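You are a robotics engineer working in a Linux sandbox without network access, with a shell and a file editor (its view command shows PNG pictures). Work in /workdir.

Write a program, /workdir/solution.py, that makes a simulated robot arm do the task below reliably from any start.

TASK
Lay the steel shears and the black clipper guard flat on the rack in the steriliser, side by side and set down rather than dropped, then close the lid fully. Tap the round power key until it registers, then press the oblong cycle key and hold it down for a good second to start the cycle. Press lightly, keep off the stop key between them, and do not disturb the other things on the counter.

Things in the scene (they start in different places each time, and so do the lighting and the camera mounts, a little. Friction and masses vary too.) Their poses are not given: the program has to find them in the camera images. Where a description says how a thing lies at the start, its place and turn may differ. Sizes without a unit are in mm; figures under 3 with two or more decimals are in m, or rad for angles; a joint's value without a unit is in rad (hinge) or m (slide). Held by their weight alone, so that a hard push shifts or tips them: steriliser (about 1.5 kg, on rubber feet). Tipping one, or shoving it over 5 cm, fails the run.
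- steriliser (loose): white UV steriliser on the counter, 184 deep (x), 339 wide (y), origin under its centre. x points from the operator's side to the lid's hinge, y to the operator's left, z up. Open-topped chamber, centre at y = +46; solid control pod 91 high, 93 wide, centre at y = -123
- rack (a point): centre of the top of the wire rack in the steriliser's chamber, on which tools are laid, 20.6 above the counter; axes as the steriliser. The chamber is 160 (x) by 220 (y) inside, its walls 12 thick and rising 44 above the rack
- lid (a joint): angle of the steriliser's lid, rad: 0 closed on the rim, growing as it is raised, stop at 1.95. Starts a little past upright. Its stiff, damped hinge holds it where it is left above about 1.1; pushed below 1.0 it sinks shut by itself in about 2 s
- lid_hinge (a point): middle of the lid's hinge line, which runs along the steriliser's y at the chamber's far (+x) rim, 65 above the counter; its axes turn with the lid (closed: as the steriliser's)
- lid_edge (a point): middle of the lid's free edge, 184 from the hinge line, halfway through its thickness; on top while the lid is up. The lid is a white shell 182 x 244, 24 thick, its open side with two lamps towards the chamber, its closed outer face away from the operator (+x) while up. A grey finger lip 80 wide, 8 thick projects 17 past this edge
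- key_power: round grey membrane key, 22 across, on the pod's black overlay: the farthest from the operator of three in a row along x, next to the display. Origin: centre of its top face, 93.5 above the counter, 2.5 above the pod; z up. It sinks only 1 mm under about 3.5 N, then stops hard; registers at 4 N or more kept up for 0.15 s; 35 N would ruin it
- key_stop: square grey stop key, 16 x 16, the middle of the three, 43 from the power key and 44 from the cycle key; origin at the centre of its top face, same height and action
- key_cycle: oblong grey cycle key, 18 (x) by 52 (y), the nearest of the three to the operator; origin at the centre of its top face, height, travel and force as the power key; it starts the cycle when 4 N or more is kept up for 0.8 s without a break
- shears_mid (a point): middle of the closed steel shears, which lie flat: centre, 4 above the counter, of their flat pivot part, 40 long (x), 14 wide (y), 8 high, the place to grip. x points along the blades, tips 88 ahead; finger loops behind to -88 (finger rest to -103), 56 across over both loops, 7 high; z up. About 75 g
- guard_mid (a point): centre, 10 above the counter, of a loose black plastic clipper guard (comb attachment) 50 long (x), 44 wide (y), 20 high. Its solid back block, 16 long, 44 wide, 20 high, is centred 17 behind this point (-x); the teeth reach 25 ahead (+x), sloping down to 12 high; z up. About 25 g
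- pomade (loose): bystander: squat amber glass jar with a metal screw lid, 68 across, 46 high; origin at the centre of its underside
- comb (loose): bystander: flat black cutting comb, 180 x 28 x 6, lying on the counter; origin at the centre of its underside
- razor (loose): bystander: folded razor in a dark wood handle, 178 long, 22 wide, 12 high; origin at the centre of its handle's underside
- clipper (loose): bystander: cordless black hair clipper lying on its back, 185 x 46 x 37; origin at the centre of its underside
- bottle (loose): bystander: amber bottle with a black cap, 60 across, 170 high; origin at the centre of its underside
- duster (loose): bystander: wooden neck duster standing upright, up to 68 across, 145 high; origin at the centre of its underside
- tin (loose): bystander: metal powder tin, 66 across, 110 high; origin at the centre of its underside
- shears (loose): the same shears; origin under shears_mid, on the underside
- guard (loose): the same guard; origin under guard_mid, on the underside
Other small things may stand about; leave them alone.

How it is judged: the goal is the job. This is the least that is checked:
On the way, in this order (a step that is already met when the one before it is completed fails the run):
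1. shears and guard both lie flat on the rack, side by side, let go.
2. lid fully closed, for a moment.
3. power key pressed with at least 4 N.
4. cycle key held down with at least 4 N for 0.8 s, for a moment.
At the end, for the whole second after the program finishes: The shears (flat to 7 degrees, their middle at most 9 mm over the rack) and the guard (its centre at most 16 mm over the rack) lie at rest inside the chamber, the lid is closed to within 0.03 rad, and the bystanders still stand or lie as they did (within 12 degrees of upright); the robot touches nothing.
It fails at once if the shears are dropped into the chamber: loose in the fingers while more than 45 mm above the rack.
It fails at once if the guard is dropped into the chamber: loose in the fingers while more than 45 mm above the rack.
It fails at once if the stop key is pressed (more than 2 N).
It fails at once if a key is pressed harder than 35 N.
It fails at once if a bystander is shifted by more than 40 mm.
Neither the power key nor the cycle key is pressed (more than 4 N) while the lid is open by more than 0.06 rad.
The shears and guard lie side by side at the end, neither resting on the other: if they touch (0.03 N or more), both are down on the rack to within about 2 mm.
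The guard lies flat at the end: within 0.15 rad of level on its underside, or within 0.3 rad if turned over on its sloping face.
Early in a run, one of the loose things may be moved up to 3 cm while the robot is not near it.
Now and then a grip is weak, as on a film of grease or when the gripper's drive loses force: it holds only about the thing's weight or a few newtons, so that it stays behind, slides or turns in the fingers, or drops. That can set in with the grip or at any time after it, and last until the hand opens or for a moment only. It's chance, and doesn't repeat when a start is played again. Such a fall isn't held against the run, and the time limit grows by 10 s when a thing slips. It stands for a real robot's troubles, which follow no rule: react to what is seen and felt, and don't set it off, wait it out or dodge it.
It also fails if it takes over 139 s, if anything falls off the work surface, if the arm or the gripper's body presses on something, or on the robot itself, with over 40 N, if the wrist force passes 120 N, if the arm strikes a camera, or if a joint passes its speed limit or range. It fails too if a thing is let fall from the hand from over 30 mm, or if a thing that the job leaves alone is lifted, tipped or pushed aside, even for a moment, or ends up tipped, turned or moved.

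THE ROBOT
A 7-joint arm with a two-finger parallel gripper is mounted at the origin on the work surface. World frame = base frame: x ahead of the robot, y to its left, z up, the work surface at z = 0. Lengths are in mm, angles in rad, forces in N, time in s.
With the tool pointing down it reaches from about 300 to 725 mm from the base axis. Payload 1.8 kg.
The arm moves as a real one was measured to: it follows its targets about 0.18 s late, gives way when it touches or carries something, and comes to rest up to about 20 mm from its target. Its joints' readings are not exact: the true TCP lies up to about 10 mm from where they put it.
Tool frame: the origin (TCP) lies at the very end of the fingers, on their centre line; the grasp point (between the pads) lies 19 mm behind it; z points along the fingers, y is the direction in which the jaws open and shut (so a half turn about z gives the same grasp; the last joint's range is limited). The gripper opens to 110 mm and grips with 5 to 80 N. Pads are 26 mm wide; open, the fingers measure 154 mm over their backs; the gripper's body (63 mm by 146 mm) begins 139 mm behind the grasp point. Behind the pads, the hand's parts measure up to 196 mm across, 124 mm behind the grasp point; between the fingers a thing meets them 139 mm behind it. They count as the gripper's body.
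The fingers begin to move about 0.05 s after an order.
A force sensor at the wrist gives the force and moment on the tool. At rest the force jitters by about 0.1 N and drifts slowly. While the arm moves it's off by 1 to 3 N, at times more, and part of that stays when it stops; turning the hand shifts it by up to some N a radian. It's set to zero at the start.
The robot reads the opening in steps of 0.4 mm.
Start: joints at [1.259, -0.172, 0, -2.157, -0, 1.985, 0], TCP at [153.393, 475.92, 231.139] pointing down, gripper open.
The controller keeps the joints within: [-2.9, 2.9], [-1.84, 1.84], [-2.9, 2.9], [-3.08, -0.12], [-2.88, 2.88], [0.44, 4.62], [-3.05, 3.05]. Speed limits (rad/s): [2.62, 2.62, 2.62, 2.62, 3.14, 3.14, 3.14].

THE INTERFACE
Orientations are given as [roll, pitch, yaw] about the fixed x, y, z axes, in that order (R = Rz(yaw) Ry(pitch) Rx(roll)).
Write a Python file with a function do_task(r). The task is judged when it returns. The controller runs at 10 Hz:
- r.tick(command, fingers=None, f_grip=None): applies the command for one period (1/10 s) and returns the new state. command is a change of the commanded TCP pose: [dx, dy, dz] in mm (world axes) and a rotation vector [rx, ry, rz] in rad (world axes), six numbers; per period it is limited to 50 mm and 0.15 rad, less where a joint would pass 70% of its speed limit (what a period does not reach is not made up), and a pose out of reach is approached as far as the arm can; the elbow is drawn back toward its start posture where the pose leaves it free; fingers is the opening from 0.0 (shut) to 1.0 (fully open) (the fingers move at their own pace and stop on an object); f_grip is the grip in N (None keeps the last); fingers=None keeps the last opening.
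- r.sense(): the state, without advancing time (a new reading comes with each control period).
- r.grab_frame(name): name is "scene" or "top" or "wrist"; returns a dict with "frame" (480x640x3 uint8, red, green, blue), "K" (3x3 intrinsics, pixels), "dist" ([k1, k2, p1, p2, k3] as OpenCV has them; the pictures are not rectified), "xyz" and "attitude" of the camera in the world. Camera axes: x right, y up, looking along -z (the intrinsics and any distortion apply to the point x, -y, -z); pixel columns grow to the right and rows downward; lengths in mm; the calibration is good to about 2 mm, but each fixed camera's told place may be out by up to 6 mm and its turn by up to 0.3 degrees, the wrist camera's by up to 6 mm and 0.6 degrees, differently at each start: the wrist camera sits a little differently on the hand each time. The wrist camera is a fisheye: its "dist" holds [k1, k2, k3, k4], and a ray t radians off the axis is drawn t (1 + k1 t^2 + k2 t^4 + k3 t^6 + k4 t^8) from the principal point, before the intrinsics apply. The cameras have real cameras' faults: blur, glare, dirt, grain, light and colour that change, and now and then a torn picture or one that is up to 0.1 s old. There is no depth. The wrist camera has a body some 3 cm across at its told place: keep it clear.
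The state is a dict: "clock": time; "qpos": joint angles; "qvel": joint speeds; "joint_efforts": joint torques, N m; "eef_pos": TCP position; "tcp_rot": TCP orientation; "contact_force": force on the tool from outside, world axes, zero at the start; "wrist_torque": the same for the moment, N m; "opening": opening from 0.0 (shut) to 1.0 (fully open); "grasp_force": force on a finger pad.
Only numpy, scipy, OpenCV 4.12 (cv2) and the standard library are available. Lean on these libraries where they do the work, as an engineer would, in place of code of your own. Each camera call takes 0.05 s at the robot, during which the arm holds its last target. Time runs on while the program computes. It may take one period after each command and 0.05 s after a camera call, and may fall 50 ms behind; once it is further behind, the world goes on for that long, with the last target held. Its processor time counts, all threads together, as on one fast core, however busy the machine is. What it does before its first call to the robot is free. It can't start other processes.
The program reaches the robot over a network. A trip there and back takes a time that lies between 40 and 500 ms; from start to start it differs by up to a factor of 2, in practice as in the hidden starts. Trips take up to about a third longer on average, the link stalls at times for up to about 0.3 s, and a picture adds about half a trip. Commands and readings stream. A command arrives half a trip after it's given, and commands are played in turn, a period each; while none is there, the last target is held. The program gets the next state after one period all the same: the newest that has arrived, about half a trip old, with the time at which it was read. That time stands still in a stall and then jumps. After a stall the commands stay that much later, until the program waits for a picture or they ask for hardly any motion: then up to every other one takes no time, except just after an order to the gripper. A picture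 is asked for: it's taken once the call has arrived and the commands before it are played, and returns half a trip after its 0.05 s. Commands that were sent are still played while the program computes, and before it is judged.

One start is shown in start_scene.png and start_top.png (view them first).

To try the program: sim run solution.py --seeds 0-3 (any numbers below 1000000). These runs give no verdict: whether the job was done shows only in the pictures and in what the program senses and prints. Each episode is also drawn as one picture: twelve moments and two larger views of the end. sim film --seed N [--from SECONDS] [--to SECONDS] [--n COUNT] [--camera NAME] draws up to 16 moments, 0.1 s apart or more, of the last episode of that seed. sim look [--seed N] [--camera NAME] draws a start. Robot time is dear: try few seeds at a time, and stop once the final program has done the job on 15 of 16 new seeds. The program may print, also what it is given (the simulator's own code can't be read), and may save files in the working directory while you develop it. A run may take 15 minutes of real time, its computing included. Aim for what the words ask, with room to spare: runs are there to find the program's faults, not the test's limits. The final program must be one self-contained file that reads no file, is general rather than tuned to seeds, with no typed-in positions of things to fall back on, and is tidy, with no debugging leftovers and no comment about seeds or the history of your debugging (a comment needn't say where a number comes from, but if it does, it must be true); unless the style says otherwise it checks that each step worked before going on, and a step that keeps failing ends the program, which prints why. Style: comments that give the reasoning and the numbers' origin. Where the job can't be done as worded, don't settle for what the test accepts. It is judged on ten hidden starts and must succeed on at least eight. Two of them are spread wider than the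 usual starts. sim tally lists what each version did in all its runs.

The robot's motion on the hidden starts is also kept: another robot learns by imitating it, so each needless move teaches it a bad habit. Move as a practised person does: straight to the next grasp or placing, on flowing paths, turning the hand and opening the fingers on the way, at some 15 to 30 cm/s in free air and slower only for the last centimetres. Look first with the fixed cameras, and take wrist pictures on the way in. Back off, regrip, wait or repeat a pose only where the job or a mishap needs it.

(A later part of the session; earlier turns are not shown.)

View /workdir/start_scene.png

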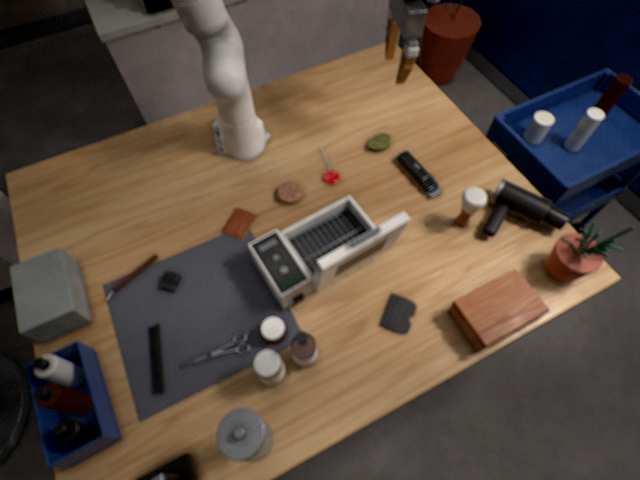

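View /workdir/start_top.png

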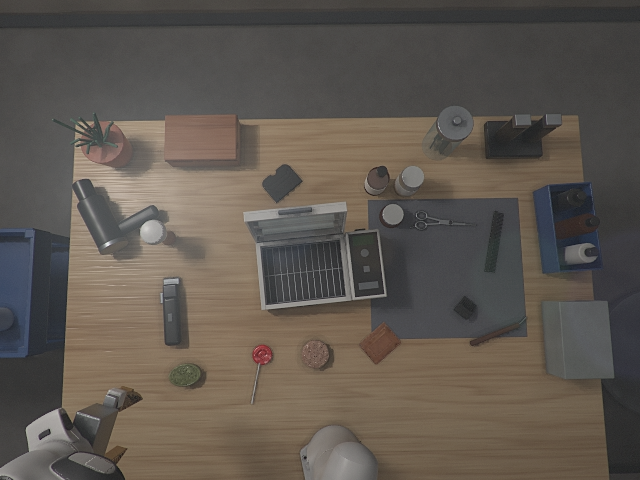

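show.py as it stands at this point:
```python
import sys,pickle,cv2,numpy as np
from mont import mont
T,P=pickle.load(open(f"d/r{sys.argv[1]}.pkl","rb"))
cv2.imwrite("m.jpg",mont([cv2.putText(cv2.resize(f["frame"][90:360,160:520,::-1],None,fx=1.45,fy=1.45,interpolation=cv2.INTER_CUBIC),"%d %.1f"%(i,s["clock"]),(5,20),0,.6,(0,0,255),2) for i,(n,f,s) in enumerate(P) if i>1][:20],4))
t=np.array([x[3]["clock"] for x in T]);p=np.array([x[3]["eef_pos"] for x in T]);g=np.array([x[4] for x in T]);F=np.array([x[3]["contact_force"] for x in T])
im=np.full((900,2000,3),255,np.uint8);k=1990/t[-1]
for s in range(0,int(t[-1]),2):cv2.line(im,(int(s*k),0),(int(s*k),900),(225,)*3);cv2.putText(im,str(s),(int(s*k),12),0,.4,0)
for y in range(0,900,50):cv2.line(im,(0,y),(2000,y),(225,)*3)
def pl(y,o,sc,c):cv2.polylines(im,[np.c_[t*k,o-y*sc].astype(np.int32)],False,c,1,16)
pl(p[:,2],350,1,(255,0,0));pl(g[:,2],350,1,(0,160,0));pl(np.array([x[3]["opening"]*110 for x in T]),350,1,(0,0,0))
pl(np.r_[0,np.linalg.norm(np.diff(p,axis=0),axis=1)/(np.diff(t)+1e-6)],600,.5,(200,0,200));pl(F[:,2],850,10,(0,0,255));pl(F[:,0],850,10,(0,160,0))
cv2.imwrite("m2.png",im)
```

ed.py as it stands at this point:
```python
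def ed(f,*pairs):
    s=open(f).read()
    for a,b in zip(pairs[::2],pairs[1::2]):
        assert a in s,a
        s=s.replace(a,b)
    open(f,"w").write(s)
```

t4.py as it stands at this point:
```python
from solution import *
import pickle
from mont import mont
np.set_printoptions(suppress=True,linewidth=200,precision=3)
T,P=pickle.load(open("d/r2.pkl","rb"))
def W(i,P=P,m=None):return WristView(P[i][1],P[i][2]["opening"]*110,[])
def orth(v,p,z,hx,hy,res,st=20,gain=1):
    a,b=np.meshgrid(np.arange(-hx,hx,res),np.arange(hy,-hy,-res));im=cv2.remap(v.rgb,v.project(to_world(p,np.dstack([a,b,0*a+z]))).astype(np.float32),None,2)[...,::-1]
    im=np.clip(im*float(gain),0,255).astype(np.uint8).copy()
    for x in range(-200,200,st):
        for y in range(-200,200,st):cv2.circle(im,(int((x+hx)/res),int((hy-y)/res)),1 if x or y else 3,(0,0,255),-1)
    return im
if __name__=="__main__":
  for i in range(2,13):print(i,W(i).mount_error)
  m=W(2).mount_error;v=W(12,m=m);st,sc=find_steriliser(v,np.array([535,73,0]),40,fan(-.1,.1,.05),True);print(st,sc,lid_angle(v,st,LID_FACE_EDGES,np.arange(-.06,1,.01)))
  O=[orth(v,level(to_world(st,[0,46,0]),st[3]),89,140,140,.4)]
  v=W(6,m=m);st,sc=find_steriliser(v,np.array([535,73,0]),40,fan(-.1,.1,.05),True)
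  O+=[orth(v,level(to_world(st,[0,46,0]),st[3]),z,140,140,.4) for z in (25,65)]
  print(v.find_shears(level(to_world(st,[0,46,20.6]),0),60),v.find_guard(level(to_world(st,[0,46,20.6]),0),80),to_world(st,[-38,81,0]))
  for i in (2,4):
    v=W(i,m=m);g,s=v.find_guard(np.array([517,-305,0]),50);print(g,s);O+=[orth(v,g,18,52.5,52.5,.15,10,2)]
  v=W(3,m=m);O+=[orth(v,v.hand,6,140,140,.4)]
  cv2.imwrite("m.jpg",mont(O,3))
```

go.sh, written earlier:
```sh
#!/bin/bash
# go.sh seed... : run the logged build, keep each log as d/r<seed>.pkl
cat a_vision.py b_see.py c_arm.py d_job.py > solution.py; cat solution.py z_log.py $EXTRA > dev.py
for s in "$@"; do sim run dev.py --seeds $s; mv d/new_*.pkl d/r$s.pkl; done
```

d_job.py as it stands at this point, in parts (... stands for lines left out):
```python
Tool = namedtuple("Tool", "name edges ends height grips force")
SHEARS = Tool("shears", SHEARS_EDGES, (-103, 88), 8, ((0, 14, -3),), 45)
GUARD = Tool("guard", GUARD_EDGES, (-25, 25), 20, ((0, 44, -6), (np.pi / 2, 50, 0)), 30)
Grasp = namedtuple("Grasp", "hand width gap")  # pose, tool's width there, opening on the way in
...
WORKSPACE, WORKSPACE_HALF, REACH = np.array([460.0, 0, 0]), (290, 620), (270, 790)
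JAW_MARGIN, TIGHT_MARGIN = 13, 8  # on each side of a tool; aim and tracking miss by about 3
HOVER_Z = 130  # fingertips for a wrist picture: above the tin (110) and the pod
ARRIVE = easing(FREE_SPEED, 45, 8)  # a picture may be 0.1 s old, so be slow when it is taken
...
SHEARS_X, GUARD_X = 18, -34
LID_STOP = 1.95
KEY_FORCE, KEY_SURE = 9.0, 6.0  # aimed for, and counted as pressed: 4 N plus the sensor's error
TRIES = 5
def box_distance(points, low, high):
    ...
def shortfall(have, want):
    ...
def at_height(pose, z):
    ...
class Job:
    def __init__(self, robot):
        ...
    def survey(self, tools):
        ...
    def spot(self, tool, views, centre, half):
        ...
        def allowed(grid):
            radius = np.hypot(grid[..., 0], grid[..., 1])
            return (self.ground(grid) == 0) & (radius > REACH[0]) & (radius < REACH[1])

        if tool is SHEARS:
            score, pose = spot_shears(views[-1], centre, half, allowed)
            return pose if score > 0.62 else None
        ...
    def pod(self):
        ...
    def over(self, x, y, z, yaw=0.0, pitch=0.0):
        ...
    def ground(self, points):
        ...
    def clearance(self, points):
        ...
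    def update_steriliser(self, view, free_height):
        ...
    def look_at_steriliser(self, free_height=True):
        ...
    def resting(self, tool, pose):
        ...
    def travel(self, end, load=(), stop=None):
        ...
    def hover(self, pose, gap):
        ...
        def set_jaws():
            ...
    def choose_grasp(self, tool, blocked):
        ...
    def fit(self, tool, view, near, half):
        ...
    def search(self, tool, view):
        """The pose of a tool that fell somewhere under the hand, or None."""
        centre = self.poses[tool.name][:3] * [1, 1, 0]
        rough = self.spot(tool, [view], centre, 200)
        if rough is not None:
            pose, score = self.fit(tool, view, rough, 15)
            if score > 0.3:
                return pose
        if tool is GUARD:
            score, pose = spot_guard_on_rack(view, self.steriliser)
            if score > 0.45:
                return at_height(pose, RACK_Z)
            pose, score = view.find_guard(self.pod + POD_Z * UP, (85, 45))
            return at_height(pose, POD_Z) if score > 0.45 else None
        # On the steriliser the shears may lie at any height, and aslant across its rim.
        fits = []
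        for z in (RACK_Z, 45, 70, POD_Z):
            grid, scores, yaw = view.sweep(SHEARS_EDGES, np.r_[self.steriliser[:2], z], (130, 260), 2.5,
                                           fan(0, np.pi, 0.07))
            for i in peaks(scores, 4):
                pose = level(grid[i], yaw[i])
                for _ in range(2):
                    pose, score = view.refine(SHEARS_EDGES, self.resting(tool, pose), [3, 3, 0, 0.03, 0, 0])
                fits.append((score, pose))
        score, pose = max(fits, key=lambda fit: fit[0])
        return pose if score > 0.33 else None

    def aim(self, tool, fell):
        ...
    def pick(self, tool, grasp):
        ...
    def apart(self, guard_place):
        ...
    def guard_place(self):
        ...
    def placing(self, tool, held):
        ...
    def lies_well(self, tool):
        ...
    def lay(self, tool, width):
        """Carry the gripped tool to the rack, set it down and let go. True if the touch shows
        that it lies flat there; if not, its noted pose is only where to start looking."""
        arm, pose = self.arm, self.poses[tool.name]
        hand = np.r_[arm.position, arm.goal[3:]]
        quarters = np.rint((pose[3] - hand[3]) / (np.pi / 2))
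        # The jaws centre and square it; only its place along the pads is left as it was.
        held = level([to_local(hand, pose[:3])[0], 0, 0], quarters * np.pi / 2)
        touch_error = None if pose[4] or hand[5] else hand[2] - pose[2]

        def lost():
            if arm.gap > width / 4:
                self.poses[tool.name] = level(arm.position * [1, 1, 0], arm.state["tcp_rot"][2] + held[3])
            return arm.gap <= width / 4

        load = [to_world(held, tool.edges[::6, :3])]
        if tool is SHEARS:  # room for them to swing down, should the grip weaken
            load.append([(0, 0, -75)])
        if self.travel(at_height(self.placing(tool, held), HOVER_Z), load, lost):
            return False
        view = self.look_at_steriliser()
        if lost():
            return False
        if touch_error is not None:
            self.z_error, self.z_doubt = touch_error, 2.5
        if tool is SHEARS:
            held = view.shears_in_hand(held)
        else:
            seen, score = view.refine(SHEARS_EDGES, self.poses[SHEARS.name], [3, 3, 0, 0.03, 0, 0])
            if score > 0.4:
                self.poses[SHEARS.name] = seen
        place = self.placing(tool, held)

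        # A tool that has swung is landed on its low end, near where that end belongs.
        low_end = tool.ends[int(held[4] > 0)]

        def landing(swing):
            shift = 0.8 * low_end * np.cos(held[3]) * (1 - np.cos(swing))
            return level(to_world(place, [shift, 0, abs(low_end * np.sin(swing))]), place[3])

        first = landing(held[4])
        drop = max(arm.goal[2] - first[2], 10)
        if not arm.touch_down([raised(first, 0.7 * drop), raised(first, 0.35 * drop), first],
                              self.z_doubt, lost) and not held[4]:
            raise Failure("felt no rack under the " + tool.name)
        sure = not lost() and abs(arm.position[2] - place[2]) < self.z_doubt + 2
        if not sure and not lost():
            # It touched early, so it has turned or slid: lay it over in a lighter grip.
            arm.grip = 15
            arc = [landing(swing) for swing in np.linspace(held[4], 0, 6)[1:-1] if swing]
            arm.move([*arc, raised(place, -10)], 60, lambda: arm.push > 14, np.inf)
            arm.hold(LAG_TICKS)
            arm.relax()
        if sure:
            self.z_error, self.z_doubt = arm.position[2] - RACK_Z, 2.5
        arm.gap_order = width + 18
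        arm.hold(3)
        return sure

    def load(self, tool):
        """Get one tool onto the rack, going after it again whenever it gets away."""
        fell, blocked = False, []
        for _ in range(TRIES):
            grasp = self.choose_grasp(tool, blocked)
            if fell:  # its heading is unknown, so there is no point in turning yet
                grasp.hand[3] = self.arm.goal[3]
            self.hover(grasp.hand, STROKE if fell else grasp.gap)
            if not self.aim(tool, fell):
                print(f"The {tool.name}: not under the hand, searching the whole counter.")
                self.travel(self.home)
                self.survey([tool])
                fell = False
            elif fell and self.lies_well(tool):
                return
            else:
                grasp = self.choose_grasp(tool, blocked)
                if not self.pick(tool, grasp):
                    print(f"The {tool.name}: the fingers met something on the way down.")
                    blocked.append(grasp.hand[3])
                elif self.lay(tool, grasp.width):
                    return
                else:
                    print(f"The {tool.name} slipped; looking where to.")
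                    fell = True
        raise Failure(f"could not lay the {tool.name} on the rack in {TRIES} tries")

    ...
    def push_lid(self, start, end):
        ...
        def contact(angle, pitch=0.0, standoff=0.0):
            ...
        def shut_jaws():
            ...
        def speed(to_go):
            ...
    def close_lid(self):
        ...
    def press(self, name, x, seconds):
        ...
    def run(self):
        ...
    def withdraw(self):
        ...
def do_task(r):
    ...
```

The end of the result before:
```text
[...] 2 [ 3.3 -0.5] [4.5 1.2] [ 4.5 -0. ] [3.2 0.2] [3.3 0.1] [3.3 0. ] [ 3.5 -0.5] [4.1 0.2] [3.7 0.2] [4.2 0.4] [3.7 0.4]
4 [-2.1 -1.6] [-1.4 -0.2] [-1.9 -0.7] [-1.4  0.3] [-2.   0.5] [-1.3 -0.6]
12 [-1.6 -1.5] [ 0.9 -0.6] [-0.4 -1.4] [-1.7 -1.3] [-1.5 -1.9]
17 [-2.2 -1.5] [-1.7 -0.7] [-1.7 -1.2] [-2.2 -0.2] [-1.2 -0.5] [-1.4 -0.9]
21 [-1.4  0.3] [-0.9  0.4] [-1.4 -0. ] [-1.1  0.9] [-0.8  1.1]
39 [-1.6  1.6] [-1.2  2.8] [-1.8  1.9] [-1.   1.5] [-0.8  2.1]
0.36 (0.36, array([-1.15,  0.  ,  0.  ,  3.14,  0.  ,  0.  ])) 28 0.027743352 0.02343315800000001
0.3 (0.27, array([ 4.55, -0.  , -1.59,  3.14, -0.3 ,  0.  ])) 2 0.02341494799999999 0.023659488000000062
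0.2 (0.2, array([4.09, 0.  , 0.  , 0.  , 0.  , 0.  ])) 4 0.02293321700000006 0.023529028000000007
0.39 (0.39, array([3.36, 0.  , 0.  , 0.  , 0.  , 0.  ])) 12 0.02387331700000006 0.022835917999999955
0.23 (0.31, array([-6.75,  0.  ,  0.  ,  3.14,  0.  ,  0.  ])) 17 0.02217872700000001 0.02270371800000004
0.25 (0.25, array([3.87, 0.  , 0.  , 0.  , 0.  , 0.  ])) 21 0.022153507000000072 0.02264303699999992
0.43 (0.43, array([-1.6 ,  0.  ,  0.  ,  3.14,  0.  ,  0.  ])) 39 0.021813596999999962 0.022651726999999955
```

```bash
cd /workdir; cat > f0.py <<'E'
_left={"shears":3,"guard":3};_cur=[None]
_lay=Job.lay
def _l(j,t,w):
    _cur[0]=(t.name,w);x=_lay(j,t,w);_cur[0]=None;return x
Job.lay=_l
def _fault(goal,s,f,g):
    if _cur[0]:
        n,w=_cur[0]
        if _left[n] and goal[1]>_Y[n]:_left[n]-=1;return (w+6)/110,g
    return f,g
E
echo '_Y=dict(shears=45,guard=210)' > f1.py; echo '_Y=dict(shears=-20,guard=-150)' > f2.py
EXTRA="f0.py f1.py" ./go.sh 39; python3 show.py 39; cp m.jpg m1.jpg; EXTRA="f0.py f2.py" ./go.sh 21; python3 show.py 21
```

View /workdir/m1.jpg

View /workdir/m.jpg

```text
seed 39: ran (55.06 s, 2.16 s of it while the program computed)
  peaks (forces smoothed over 0.04 s; joint_speed as a share of its limit): {'wrist_N': 13.71, 'joint_speed': 0.47}
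  printed:
      lid_angle (1.78 0.87) 
      spot_shears (1.07 [ 495. -322.5 0. 2.25 0. 0. ]) 
      spot_guard (1.00 [ 508. -219. 0. -1.06 0. 0. ]) 
      fit ([ 498.79 -332.1 0. 2.24 0. 0. ] 0.86) [-1.5 1.67]
      touch_down True (8.84 [ 0.27 1.76 -0.32] 9.06)
      pick True ([ 500.64 -334.46 4. -0.91 0. 0. ] 14 40)
    The shears slipped; looking where to.
      update_steriliser True [510.97 168.55 0. -0.03]
      spot_shears (0.61 [418.04 -13.55 0. 1.62 0. 0. ]) 
      search None 
      update_steriliser True [510.79 168.69 0. -0.03]
      spot_shears (0.64 [418.04 -13.55 0. 1.62 0. 0. ]) 
      fit ([420.47 -13.36 0. 1.6 0. 0. ] 0.52) [-1.59 1.43]
      search [420.47 -13.36 0. 1.6 0. 0. ] 
      touch_down True (18.30 [-4.49 -1.66 -0.93] 4.86)
      pick True ([420.55 -16.36 4. -1.54 0. 0. ] 14 40)
    The shears slipped; looking where to.
      update_steriliser True [511.85 167.95 0. -0.02]
      spot_shears (1.07 [ 421.74 -156.73 0. -1.6 0. 0. ]) 
      fit ([ 418.23 -156.15 0. -1.66 0. 0. ] 0.75) [-1.57 1.49]
      search [ 418.23 -156.15 0. -1.66 0. 0. ] 
      touch_down True (23.82 [-4.92 2.51 -1.04] 6.81)
      pick True ([ 418.49 -153.16 4. -1.66 0. 0. ] 14 40)
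      update_steriliser True [508.44 168.73 -1.64 -0.04]
      shears_in_hand [5.03 0. 0. 0. 0. 0. ] (5.03 11.21)
      touch_down True (29.08 [-0.65 -0.32 1.48] 1.97)
      update_steriliser False [508.44 168.73 -1.64 -0.04]
      fit ([ 517.22 -214.9 0. 6.66 0. 0. ] 0.38) [-1.58 1.76]
      touch_down True (36.12 [-1.99 1.08 -0.08] 4.37)
      pick True ([ 511.64 -217.11 4.25 0.38 0. 0. ] 44 70)
      update_steriliser True [509.67 167.26 -0.16 -0.04]
      touch_down True (41.58 [-0.14 0.14 0.11] 3.36)
      update_steriliser True [511.99 168.27 -0.16 -0.04]
      lid_angle (0.02 0.82) 
      press None (49.41 [ 0.55 -0.52] 3.75 8.74)
      press None (52.42 [-0.69 1.74] 2.96 13.04)
    Tools laid on the rack, lid shut, power and cycle keys pressed.
seed 39 drawn, picture: /workdir/pics/film_28_39.png
1 run
seed 21: ran (56.67 s, 1.2 s of it while the program computed)
  peaks (forces smoothed over 0.04 s; joint_speed as a share of its limit): {'wrist_N': 12.6, 'joint_speed': 0.45}
  printed:
      lid_angle (1.79 0.80) 
      spot_shears (0.83 [ 582.5 -200. 0. -0.34 0. 0. ]) 
      spot_guard (1.36 [ 451. -513. 0. 1.49 0. 0. ]) 
      fit ([ 582.71 -217.42 0. -0.37 0. 0. ] 0.77) [-1.4 0.26]
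      touch_down True (8.47 [-0.2 1.77 -0.19] 9.03)
      pick True ([ 579.92 -216.33 4. -0.37 0. 0. ] 14 40)
    The shears slipped; looking where to.
      update_steriliser False [506.29 239.51 0. -0.09]
      spot_shears (1.07 [576.78 -31.56 0. -0.55 0. 0. ]) 
      fit ([575.58 -30.84 0. -0.57 0. 0. ] 0.76) [-1.34 0.27]
      search [575.58 -30.84 0. -0.57 0. 0. ] 
      touch_down True (16.95 [-0.02 -0.48 -0.41] 7.91)
      pick True ([573.06 -29.21 4. -0.57 0. 0. ] 14 40)
      update_steriliser True [508.85 229.27 0.95 -0.12]
      shears_in_hand [ 2.83 0. 0. -0. 0. 0. ] (2.83 11.21)
      touch_down True (22.42 [-0.4 -0.05 1.32] 1.78)
      fit ([ 464.57 -536.86 0. 4.69 0. 0. ] 0.55) [-1.19 0.26]
      touch_down True (29.32 [-0.53 -0.19 -0.28] 6.88)
      pick True ([ 464.73 -530.86 4.86 -1.6 0. 0. ] 44 70)
    The guard slipped; looking where to.
      update_steriliser True [515.75 227.42 0.95 -0.1 ]
      spot_guard (1.30 [ 473.91 -128.9 0. 0.98 0. 0. ]) 
      fit ([ 476.33 -126.6 0. 4.16 0. 0. ] 0.44) [-1.18 0.29]
      search [ 476.33 -126.6 0. 4.16 0. 0. ] 
      touch_down True (37.21 [-1.4 -0.85 -1.64] 6.26)
      pick True ([ 476.33 -126.6 4.86 -0.55 0. 0. ] 50 76)
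      update_steriliser True [511.92 228.75 2.51 -0.13]
      touch_down True (42.62 [-1.03 -0.17 0.21] 7.78)
      update_steriliser True [515.57 229.85 2.51 -0.13]
      lid_angle (0.00 0.70) 
      press None (50.77 [ 1.06 -1.25] 3.59 9.49)
      press None (54.08 [-1.51 1.23] 3.05 11.49)
    Tools laid on the rack, lid shut, power and cycle keys pressed.
seed 21 drawn, picture: /workdir/pics/film_29_21.png
1 run
```

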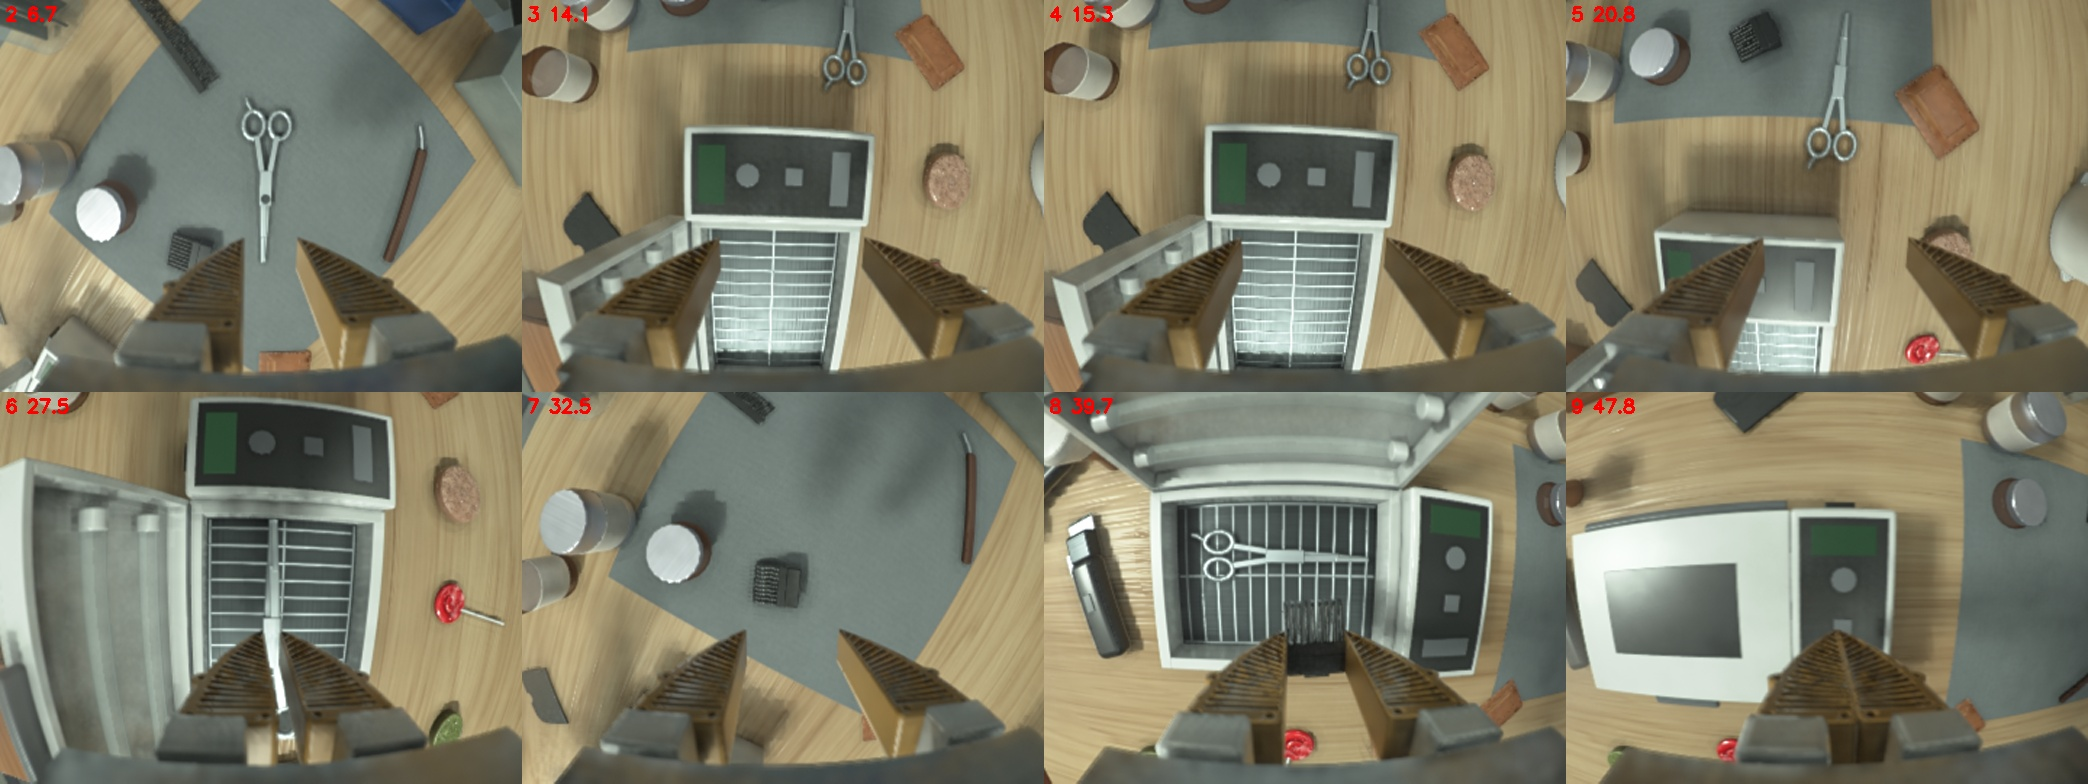

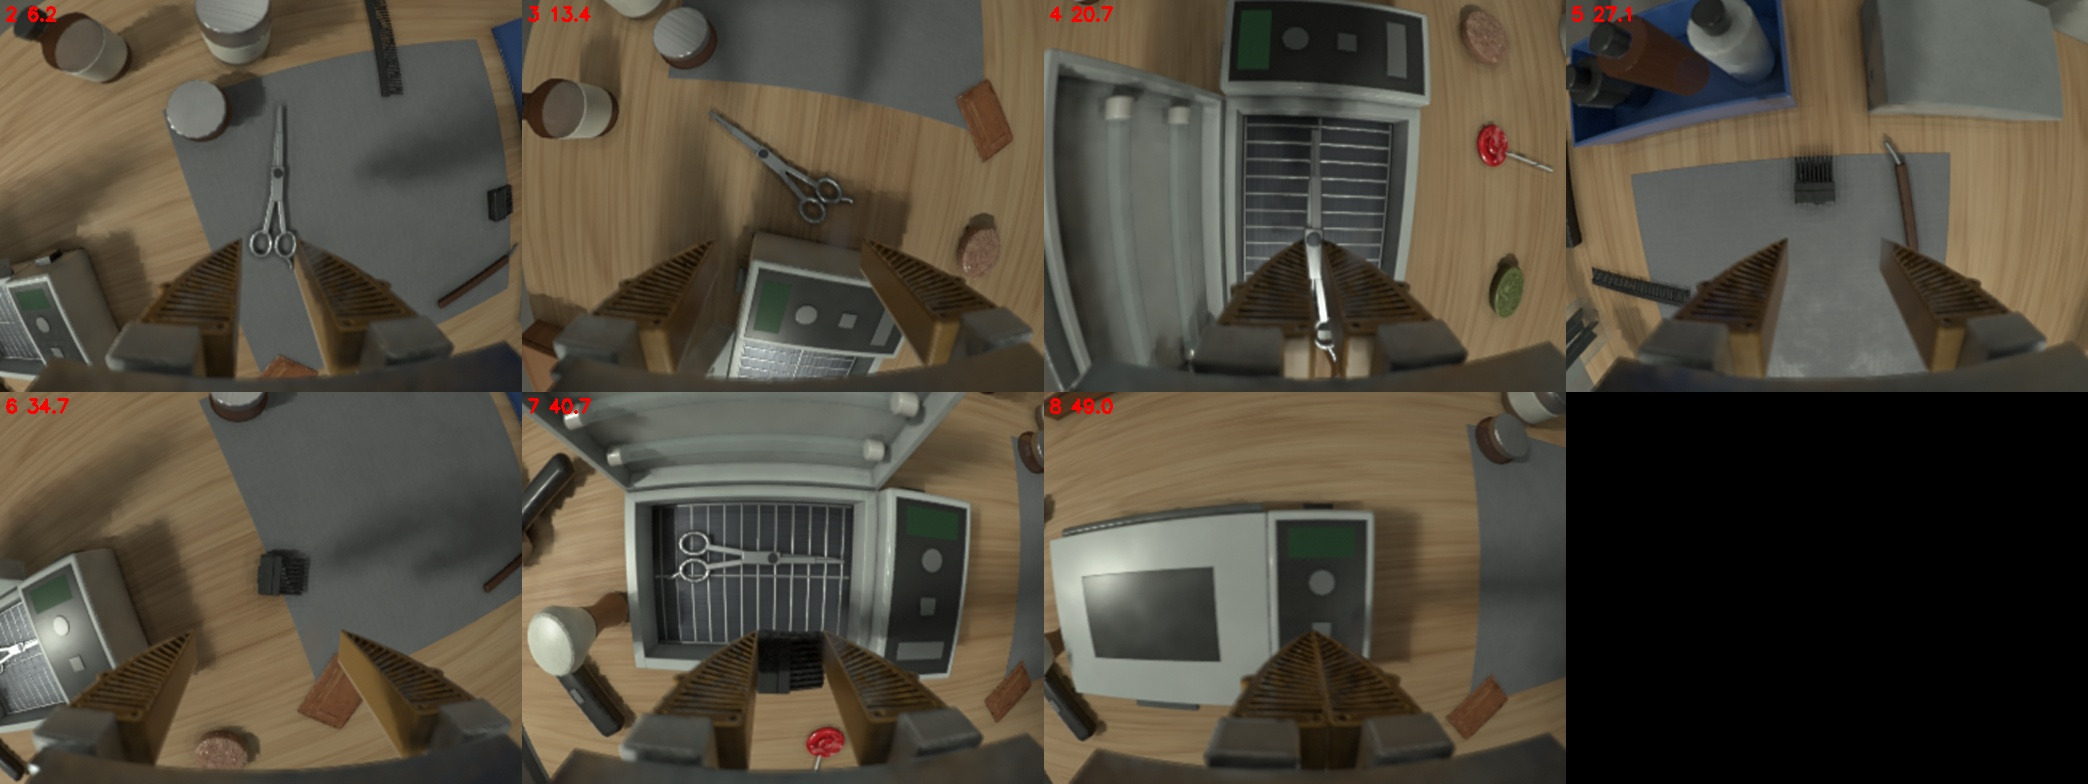

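```bash
cd /workdir; python3 - <<'E'
from ed import ed
ed("d_job.py","[view], centre, 200)","[view], centre, 330)","score > 0.62","score > 0.66",
"""                return
            else:
                grasp = self""","""                return
            elif fell and np.linalg.norm((self.poses[tool.name] - self.arm.goal)[:2]) > 160:
                fell = False  # found, but seen too aslant to aim by
            else:
                grasp = self""",
"""        if sure:
            self.z_error, self.z_doubt = arm.position[2] - RACK_Z, 2.5
        arm.gap_order = width + 18
        arm.hold(3)
""","""        arm.gap_order = width + 18
        arm.hold(3)
        if sure:
            self.z_error, self.z_doubt = arm.position[2] - RACK_Z, 2.5
""")
E
echo '_Y=dict(shears=165,guard=160)' > f1.py; echo '_Y=dict(shears=255,guard=130)' > f2.py
cat > f3.py <<'E'
_pick=Job.pick;_done=set()
def _p(j,t,g):
    if t.name in _done:return _pick(j,t,g)
    _done.add(t.name);a=j.arm;h=g.hand.copy();h[4]=.6*np.cos(h[3]-j.poses[t.name][3]) if t is SHEARS else .5
    a.gap_order,a.grip=g.gap,t.force
    a.touch_down([raised(h,70),raised(h,40),raised(h,7)],4);a.gap_order=0;a.hold(4);return True
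Job.pick=_p
E
EXTRA="f0.py f1.py" ./go.sh 39; python3 show.py 39; cp m.jpg m1.jpg; EXTRA="f0.py f2.py" ./go.sh 21; python3 show.py 21;cp m.jpg m3.jpg; EXTRA=f3.py ./go.sh 6; python3 show.py 6; python3 -c "
import cv2,numpy as np
cv2.imwrite('m.jpg',cv2.resize(np.vstack([cv2.imread(f) for f in ('m1.jpg','m3.jpg','m.jpg')]),None,fx=.75,fy=.75,interpolation=3))"
```

View /workdir/m.jpg

```text
seed 39: ran (43.32 s, 2.15 s of it while the program computed)
  peaks (forces smoothed over 0.04 s; joint_speed as a share of its limit): {'wrist_N': 27.14, 'joint_speed': 0.49}
  printed:
      lid_angle (1.78 0.87) 
      spot_shears (1.07 [ 495. -322.5 0. 2.25 0. 0. ]) 
      spot_guard (1.00 [ 508. -219. 0. -1.06 0. 0. ]) 
      fit ([ 498.52 -332.07 0. 2.24 0. 0. ] 0.86) [-1.64 1.54]
      touch_down True (8.58 [ 0.66 1.88 -0.02] 5.45)
      pick True ([ 500.37 -334.43 4. -0.91 0. 0. ] 14 40)
      update_steriliser True [508.9 168.2 -1.02 -0.04]
    The shears slipped; looking where to.
      update_steriliser True [508.79 168.29 -1.02 -0.04]
      spot_shears (0.55 [620.08 151.32 0. 1.55 0. 0. ]) 
      search [486.45 207.9 20.6 1.7 0. 0. ] 
      update_steriliser False [508.79 168.29 -1.02 -0.04]
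      fit ([ 516.35 -215.3 0. 6.67 0. 0. ] 0.39) [-1.64 1.67]
      touch_down True (22.41 [-1.26 1.51 -0.16] 7.36)
      pick True ([ 510.79 -217.56 4. 0.39 0. 0. ] 44 70)
    The guard slipped; looking where to.
      update_steriliser True [507.75 167.99 -1.02 -0.04]
      spot_guard (0.85 [667.24 415.06 0. 1.32 0. 0. ]) 
      fit ([673.71 420.81 0. 4.03 0. 0. ] 0.43) [-1.7 1.61]
      search [673.71 420.81 0. 4.03 0. 0. ] 
      fit ([693.94 367.77 0. 1.95 0. 0. ] 0.37) [-1.72 1.61]
      touch_down True (31.86 [-23.88 8.49 77.75] 9.65)
      pick False ([696.14 362.19 4. -1.19 0. -0.16] 44 60)
    The guard: the fingers met something on the way down.
      fit ([696.94 366.65 0. 1.6 0. 0. ] 0.47) [-1.66 1.61]
      touch_down True (35.08 [ -2.74 31.18 106.01] 4.70)
      pick False ([696.94 366.65 4. 0.03 0. 0. ] 50 76)
    The guard: the fingers met something on the way down.
      fit ([696.09 402.08 0. -1.49 0. 0. ] 0.48) [-1.65 1.61]
      touch_down True (40.59 [13.84 1.08 43.95] 8.31)
      pick False ([696.09 402.08 4. 0.08 0. 0. ] 50 76)
    The guard: the fingers met something on the way down.
    Stopped: could not lay the guard on the rack in 5 tries.
seed 39 drawn, picture: /workdir/pics/film_30_39.png
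1 run
seed 21: ran (50.66 s, 2.28 s of it while the program computed)
  peaks (forces smoothed over 0.04 s; joint_speed as a share of its limit): {'wrist_N': 13.24, 'joint_speed': 0.43}
  printed:
      lid_angle (1.79 0.80) 
      spot_shears (0.83 [ 582.5 -200. 0. -0.34 0. 0. ]) 
      spot_guard (1.36 [ 451. -513. 0. 1.49 0. 0. ]) 
      fit ([ 583.04 -217.54 0. -0.37 0. 0. ] 0.77) [-1.4 0.26]
      touch_down True (8.62 [-0.1 1.73 -0.24] 9.85)
      pick True ([ 580.25 -216.45 4. -0.37 0. 0. ] 14 40)
      update_steriliser True [508.98 229.24 0.86 -0.12]
    The shears slipped; looking where to.
      update_steriliser True [508.77 229.46 0.86 -0.12]
      spot_shears (0.55 [198.23 218.53 0. 2.81 0. 0. ]) 
      search [527.62 256.82 20.6 -1.59 0. 0. ] 
      fit ([ 464.17 -537.32 0. 4.7 0. 0. ] 0.54) [-1.23 -0.04]
      touch_down True (22.60 [-0.32 0.66 0.53] 7.11)
      pick True ([ 464.24 -531.33 4. -1.58 0. 0. ] 44 70)
    The guard slipped; looking where to.
      update_steriliser True [511.49 227.92 0.86 -0.11]
      spot_guard (1.08 [358.48 494.89 0. -1.06 0. 0. ]) 
      fit ([362.71 490.71 0. 3.48 0. 0. ] 0.53) [-1.23 -0.06]
      search [362.71 490.71 0. 3.48 0. 0. ] 
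      fit ([414.4 539.1 0. 0.37 0. 0. ] 0.43) [-1.26 -0.06]
      touch_down True (34.14 [0.2 0.95 0.12] 8.13)
      pick True ([408.8 536.96 4. 0.37 0. 0. ] 44 70)
      update_steriliser True [511.72 228.78 3.53 -0.13]
      touch_down True (38.80 [ 1.9 -1.89 35.99] 14.63)
    The guard slipped; looking where to.
      update_steriliser True [511.57 228.43 3.53 -0.13]
      spot_guard (0.80 [760.85 -87.2 0. -1.57 0. 0. ]) 
      fit ([763.06 -79.47 0. 0.43 0. 0. ] 0.47) [-1.31 0.03]
      search [763.06 -79.47 0. 0.43 0. 0. ] 
      fit ([787.61 -98.18 0. -2.15 0. 0. ] 0.37) [-1.29 0.04]
      touch_down True (47.67 [-4.82 0.88 12.06] 2.63)
      pick False ([790.87 -93.14 3.91 1. 0. 0.08] 44 60)
    The guard: the fingers met something on the way down.
    Stopped: could not lay the guard on the rack in 5 tries.
seed 21 drawn, picture: /workdir/pics/film_31_21.png
1 run
seed 6: ran (50.59 s, 2.31 s of it while the program computed)
  peaks (forces smoothed over 0.04 s; joint_speed as a share of its limit): {'wrist_N': 12.97, 'joint_speed': 0.56}
  printed:
      lid_angle (1.87 0.60) 
      spot_shears (1.04 [ 422.5 -380. 0. -2.65 0. 0. ]) 
      spot_guard (1.35 [ 418. -264. 0. -0.89 0. 0. ]) 
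      fit ([ 410.15 -398.32 0. -2.66 0. 0. ] 0.81) [1.82 1.24]
      touch_down True (8.65 [ 2.61 -0.98 -3.5 ] 2.23)
      update_steriliser True [558.08 38.19 3.62 -0.01]
      shears_in_hand [ 1.13 0. -3.86 -3.14 -0.9 0. ] (-8.14 10.16)
      touch_down False (16.32 [ -0.1 -0.17 -17.46] -0.27)
    The shears slipped; looking where to.
      update_steriliser True [557.79 38.55 3.62 -0.02]
      spot_shears (0.49 [443.87 1.96 0. 1.62 0. 0. ]) 
      search [579.55 97.94 20.6 1.55 0. 0. ] 
      update_steriliser True [564.22 36.34 3.62 -0. ]
      fit ([ 421.41 -272.08 0. -1.02 0. 0. ] 0.55) [2.02 1.22]
      touch_down True (27.14 [-2.53 4.55 -8. ] 3.05)
      update_steriliser True [558.77 37.69 3.97 -0.02]
      touch_down True (32.23 [-1.02 -0.35 9.8 ] 6.97)
    The guard slipped; looking where to.
      update_steriliser True [559.28 37.02 3.97 -0.02]
      spot_guard (0.82 [668.63 416.24 0. 1.49 0. 0. ]) 
      fit ([670.1 421.56 0. 1.36 0. 0. ] 0.46) [1.81 1.24]
      search [670.1 421.56 0. 1.36 0. 0. ] 
      fit ([679.23 417.55 0. 4.46 0. 0. ] 0.28) [1.81 1.24]
      spot_guard (0.66 [673.1 409.56 0. -0.04 0. 0. ]) 
      spot_guard_on_rack (0.76 [616.4 -6.18 24.57 -0.02 0. 0. ]) 
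      search [616.4 -6.18 20.6 -0.02 0. 0. ] 
      touch_down True (41.03 [ 30.09 121.64 87.1 ] 1.49)
      pick False ([616.4 -6.18 26.69 -1.59 0. -0.16] 50 66)
    The guard: the fingers met something on the way down.
      update_steriliser False [559.28 37.02 3.97 -0.02]
      fit ([600.58 26.37 20.6 2.78 0. 0. ] 0.66) [1.75 1.35]
      touch_down True (43.08 [ 1.01 -7.01 147.33] 2.20)
      pick False ([606.19 24.23 26.69 -0.36 0. 0. ] 44 70)
    The guard: the fingers met something on the way down.
      update_steriliser False [559.28 37.02 3.97 -0.02]
      fit ([600.23 28.4 20.6 2.84 0. 0. ] 0.58) [1.75 1.34]
      touch_down True (47.25 [-0.15 0.56 -2.36] 3.02)
      pick True ([605.95 26.59 26.69 -0.31 0. 0. ] 44 70)
    The guard slipped; looking where to.
    Stopped: could not lay the guard on the rack in 5 tries.
seed 6 drawn, picture: /workdir/pics/film_32_6.png
1 run
```

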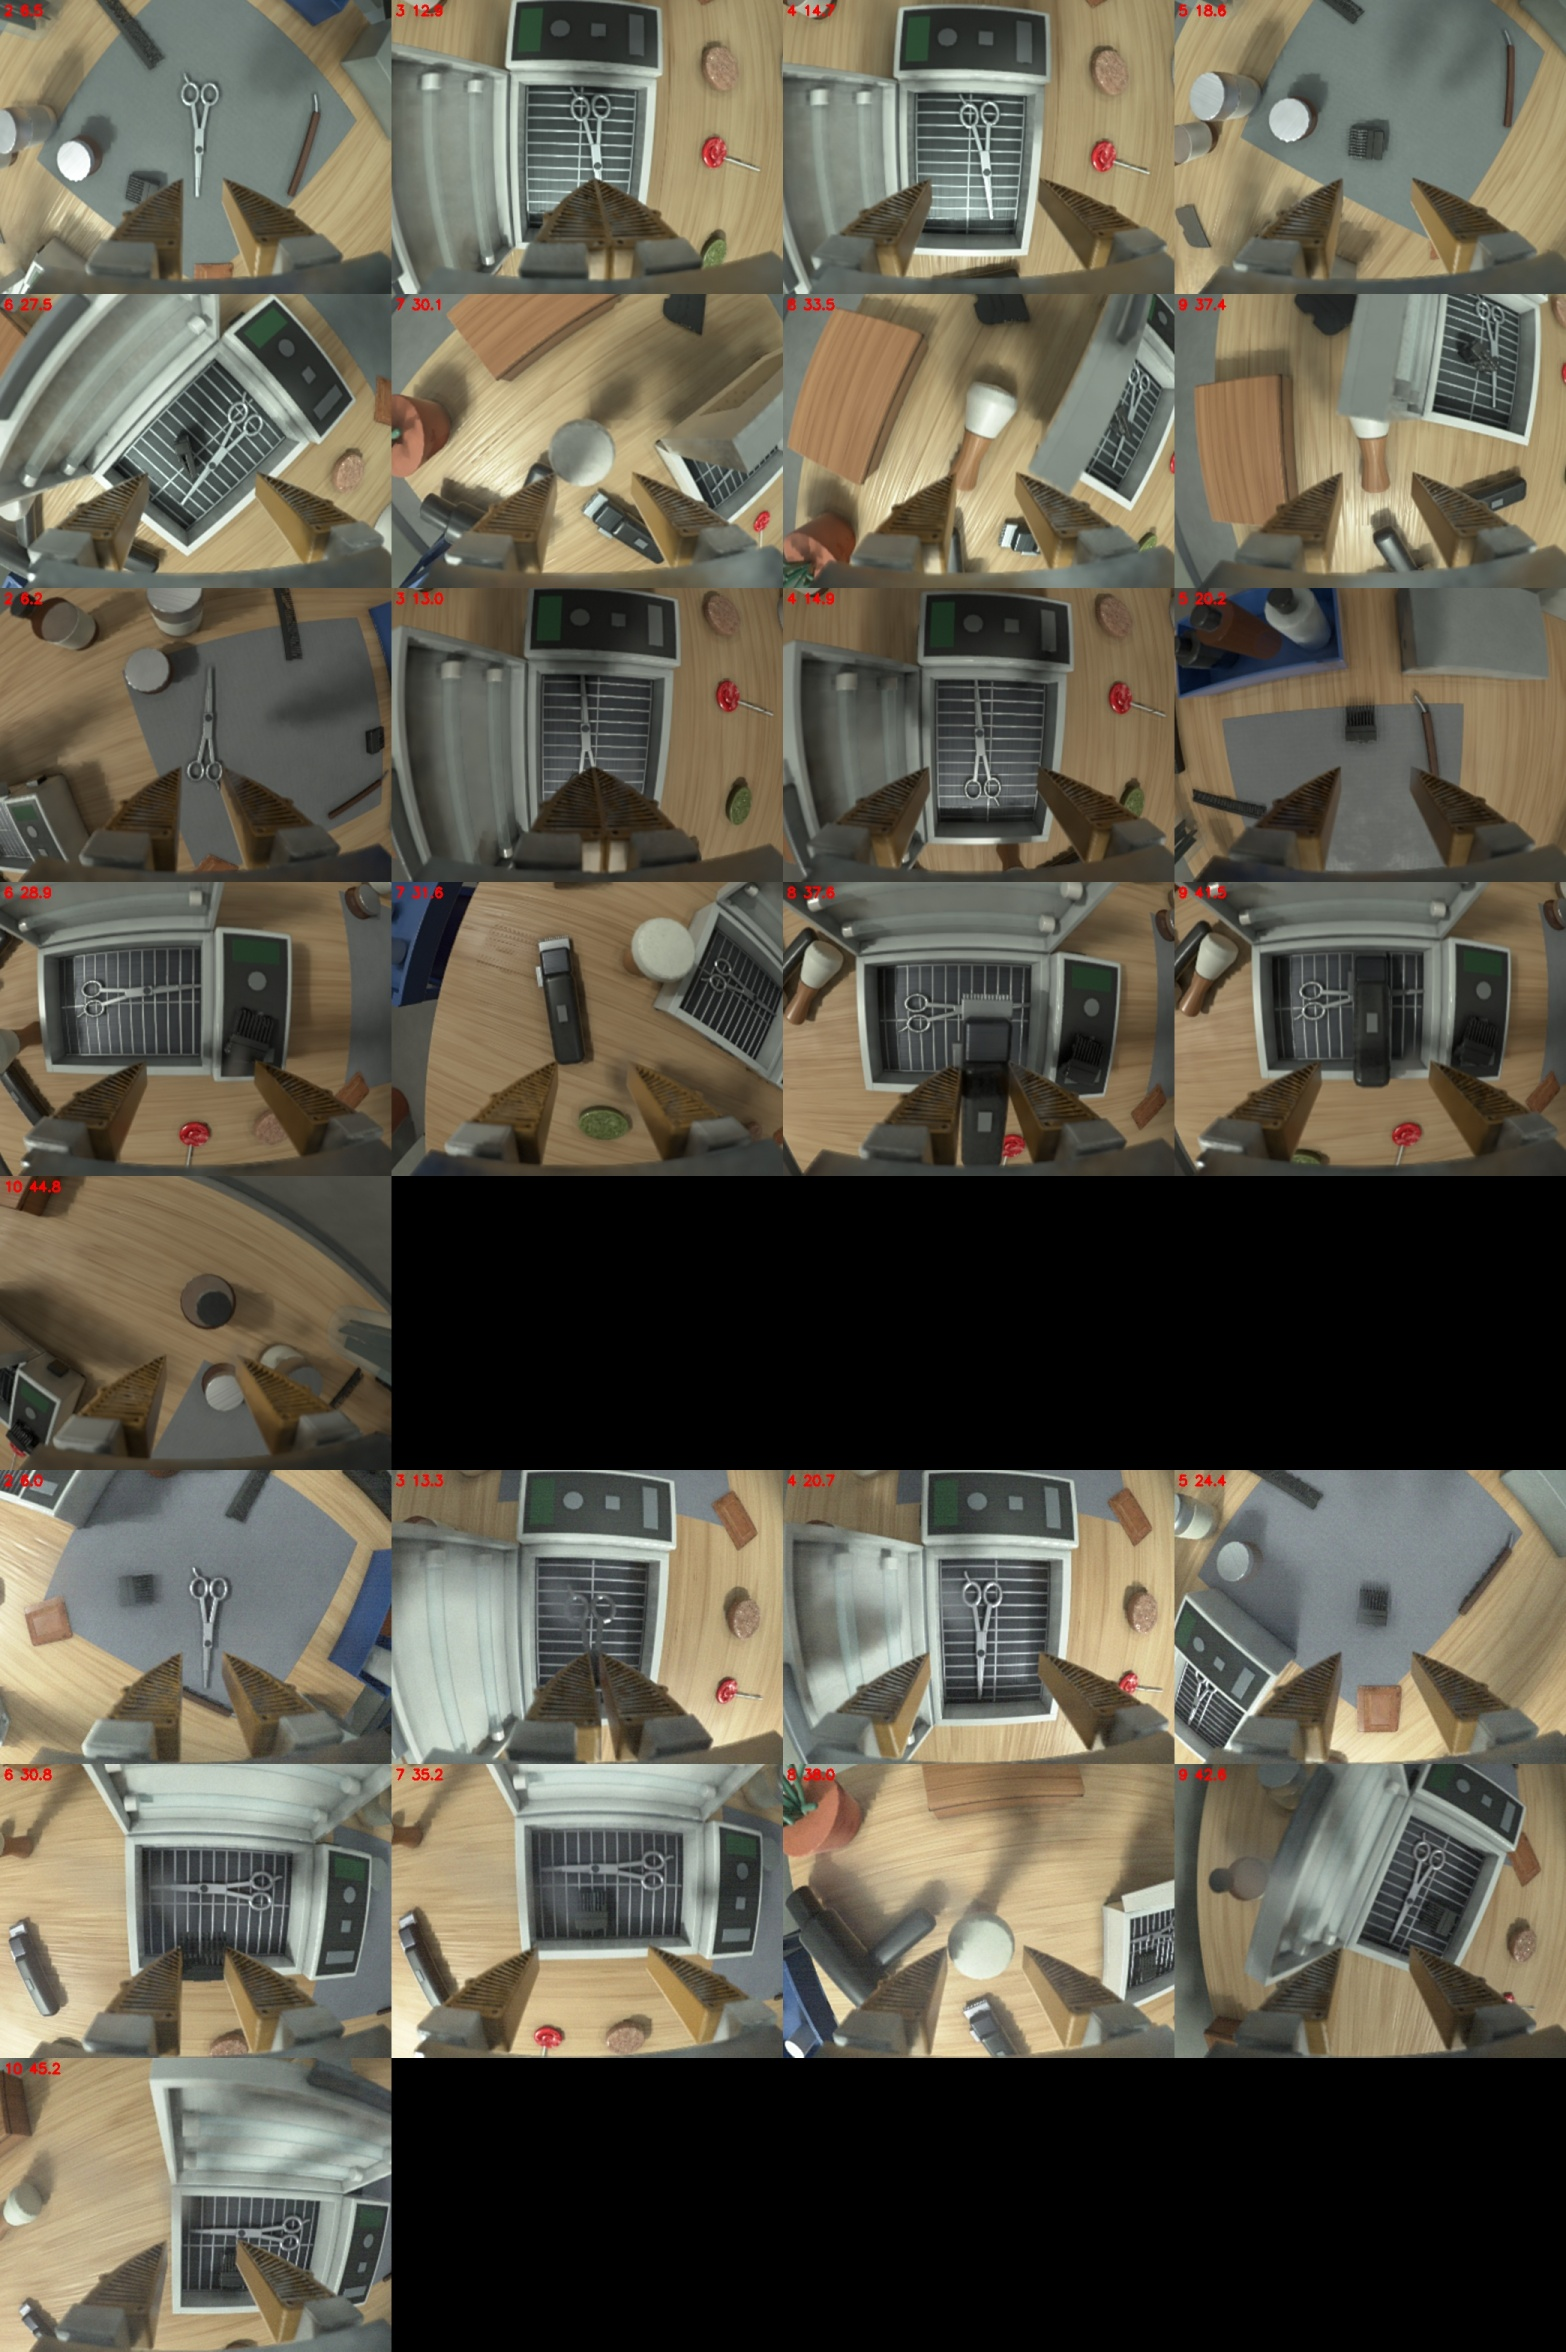

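```bash
cd /workdir; for n in 39 21 6; do cp d/r$n.pkl d/rx$n.pkl; done; cat > t6.py <<'E'
from t4 import *
for n,I in (("x39",(4,5,6,7)),("x21",(4,5,6,7,9,10)),("x6",(4,5,7,8,9)),("2",(4,6)),("4",(4,)),("17",(4,)),("12",(4,)),("28",(4,5))):
    T,P=pickle.load(open(f"d/r{n}.pkl","rb"))
    j=Job.__new__(Job);s0,_=find_steriliser(View(P[0][1]),WORKSPACE,WORKSPACE_HALF,fan(0,.9,.06))
    for i in I:
        v=W(i,P);j.steriliser=s0;ok=j.update_steriliser(v,False);c=to_world(v.hand,[25,0,0])*[1,1,0]
        s,p=spot_guard([v],c,170,lambda g:j.ground(g)==0);o="%s %d counter %.2f %s fit %.2f"%(n,i,s,(p[:2]-c[:2]).round(),v.find_guard(p,15)[1])
        if ok:
            s,p=spot_guard_on_rack(v,j.steriliser);o+=" | rack %.2f %s"%(s,to_local(j.steriliser,p[:3])[:2].round())
            p,s=v.find_guard(p,8);o+=" fit %.2f %s %.2f"%(s,to_local(j.steriliser,p[:3])[:2].round(),p[3]-s0[3])
            p,s=v.find_guard(j.pod+POD_Z*UP,(85,45));o+=" | pod %.2f %s"%(s,to_local(j.steriliser,p[:3])[:2].round())
            x,y=np.meshgrid(np.arange(-86.,87),np.arange(-40.,41));g=to_world(j.steriliser,np.dstack([x,y+POD_Y,0*x+100]));l=np.log(12+v.sample(v.rgb.max(2).astype(np.float32),g));d=np.median(l)-cv2.blur(l,(31,31));o+=" dark %.2f %d %d"%(d.max(),x[peak(d)],y[peak(d)]+POD_Y)
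        print(o)
E
python3 t6.py
```

```text
x39 4 counter 0.30 [-105. -159.] fit 0.38 | rack 0.82 [  6. 134.] fit 0.56 [ 27. 131.] 3.03 | pod 0.35 [  59. -106.] dark 0.26 8 -141
x39 5 counter 1.14 [ 6. -9.] fit 0.38
x39 6 counter 0.75 [ 48. 126.] fit 0.59 | rack 0.63 [17. 65.] fit 0.40 [14. 65.] 3.05 | pod 0.41 [ -53. -101.] dark 0.17 9 -139
x39 7 counter 0.96 [165. 135.] fit 0.31
x21 4 counter 0.63 [ 153. -114.] fit 0.26 | rack 0.76 [ -5. 134.] fit 0.52 [-27. 131.] 6.36 | pod 0.40 [ -55. -108.] dark 0.29 34 -142
x21 5 counter 1.38 [ 12. -24.] fit 0.54
x21 6 counter 0.63 [ -18. -117.] fit 0.48 | rack 0.79 [  4. 134.] fit 0.21 [ 17. 152.] 4.73 | pod 0.45 [ -14. -127.] dark 0.41 -25 -129
x21 7 counter 0.56 [48. 45.] fit 0.42 | rack 0.44 [17. 96.] fit 0.36 [ 25. 100.] -0.06 | pod 0.44 [-64. -82.] dark 0.40 -25 -88
x21 9 counter 0.66 [-60.  -3.] fit 0.42 | rack 0.93 [47. 18.] fit 0.46 [51. 15.] 4.70 | pod 0.33 [  62. -128.] dark 0.48 -25 -126
x21 10 counter 1.27 [ 27. -18.] fit 0.37
x6 4 counter 0.71 [165.   6.] fit 0.32 | rack 0.72 [58. -1.] fit 0.30 [63. -5.] 4.68 | pod 0.32 [ -58. -131.] dark 0.17 52 -87
x6 5 counter 1.31 [  9. -18.] fit 0.55 | rack 0.73 [  5. -42.] fit 0.26 [  1. -44.] 6.94 | pod 0.61 [-58. -85.] dark 0.11 33 -160
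x6 7 counter 0.33 [ -99. -156.] fit 0.20 | rack 0.78 [-47.  92.] fit 0.39 [-56.  90.] -1.62 | pod 0.26 [ -54. -125.] dark 0.18 9 -83
x6 8 counter 0.80 [-159.   18.] fit 0.61 | rack 0.75 [-58.  65.] fit 0.27 [-48.  65.] 4.83 | pod 0.53 [-46. -94.] dark 0.26 -13 -83
x6 9 counter 0.62 [165.  90.] fit 0.42
2 4 counter 1.05 [  0. -27.] fit 0.38
2 6 counter 0.75 [ 57. 159.] fit 0.42 | rack 0.83 [-47.  67.] fit 0.27 [-44.  66.] 3.13 | pod 0.44 [-57. -95.] dark 0.15 -32 -83
4 4 counter 1.10 [  9. -18.] fit 0.51
17 4 counter 1.31 [ 12. -21.] fit 0.57 | rack 0.59 [ 9. 17.] fit 0.37 [ 6. 19.] -1.51 | pod 0.52 [-62. -86.] dark 0.24 31 -154
12 4 counter 1.38 [  6. -15.] fit 0.63
28 4 counter 0.52 [ 162. -135.] fit 0.30 | rack 0.56 [ 15. 134.] fit 0.51 [ 28. 132.] -0.01 | pod 0.26 [ -55. -131.] dark 0.07 48 -141
28 5 counter 0.93 [  3. -15.] fit 0.40
```

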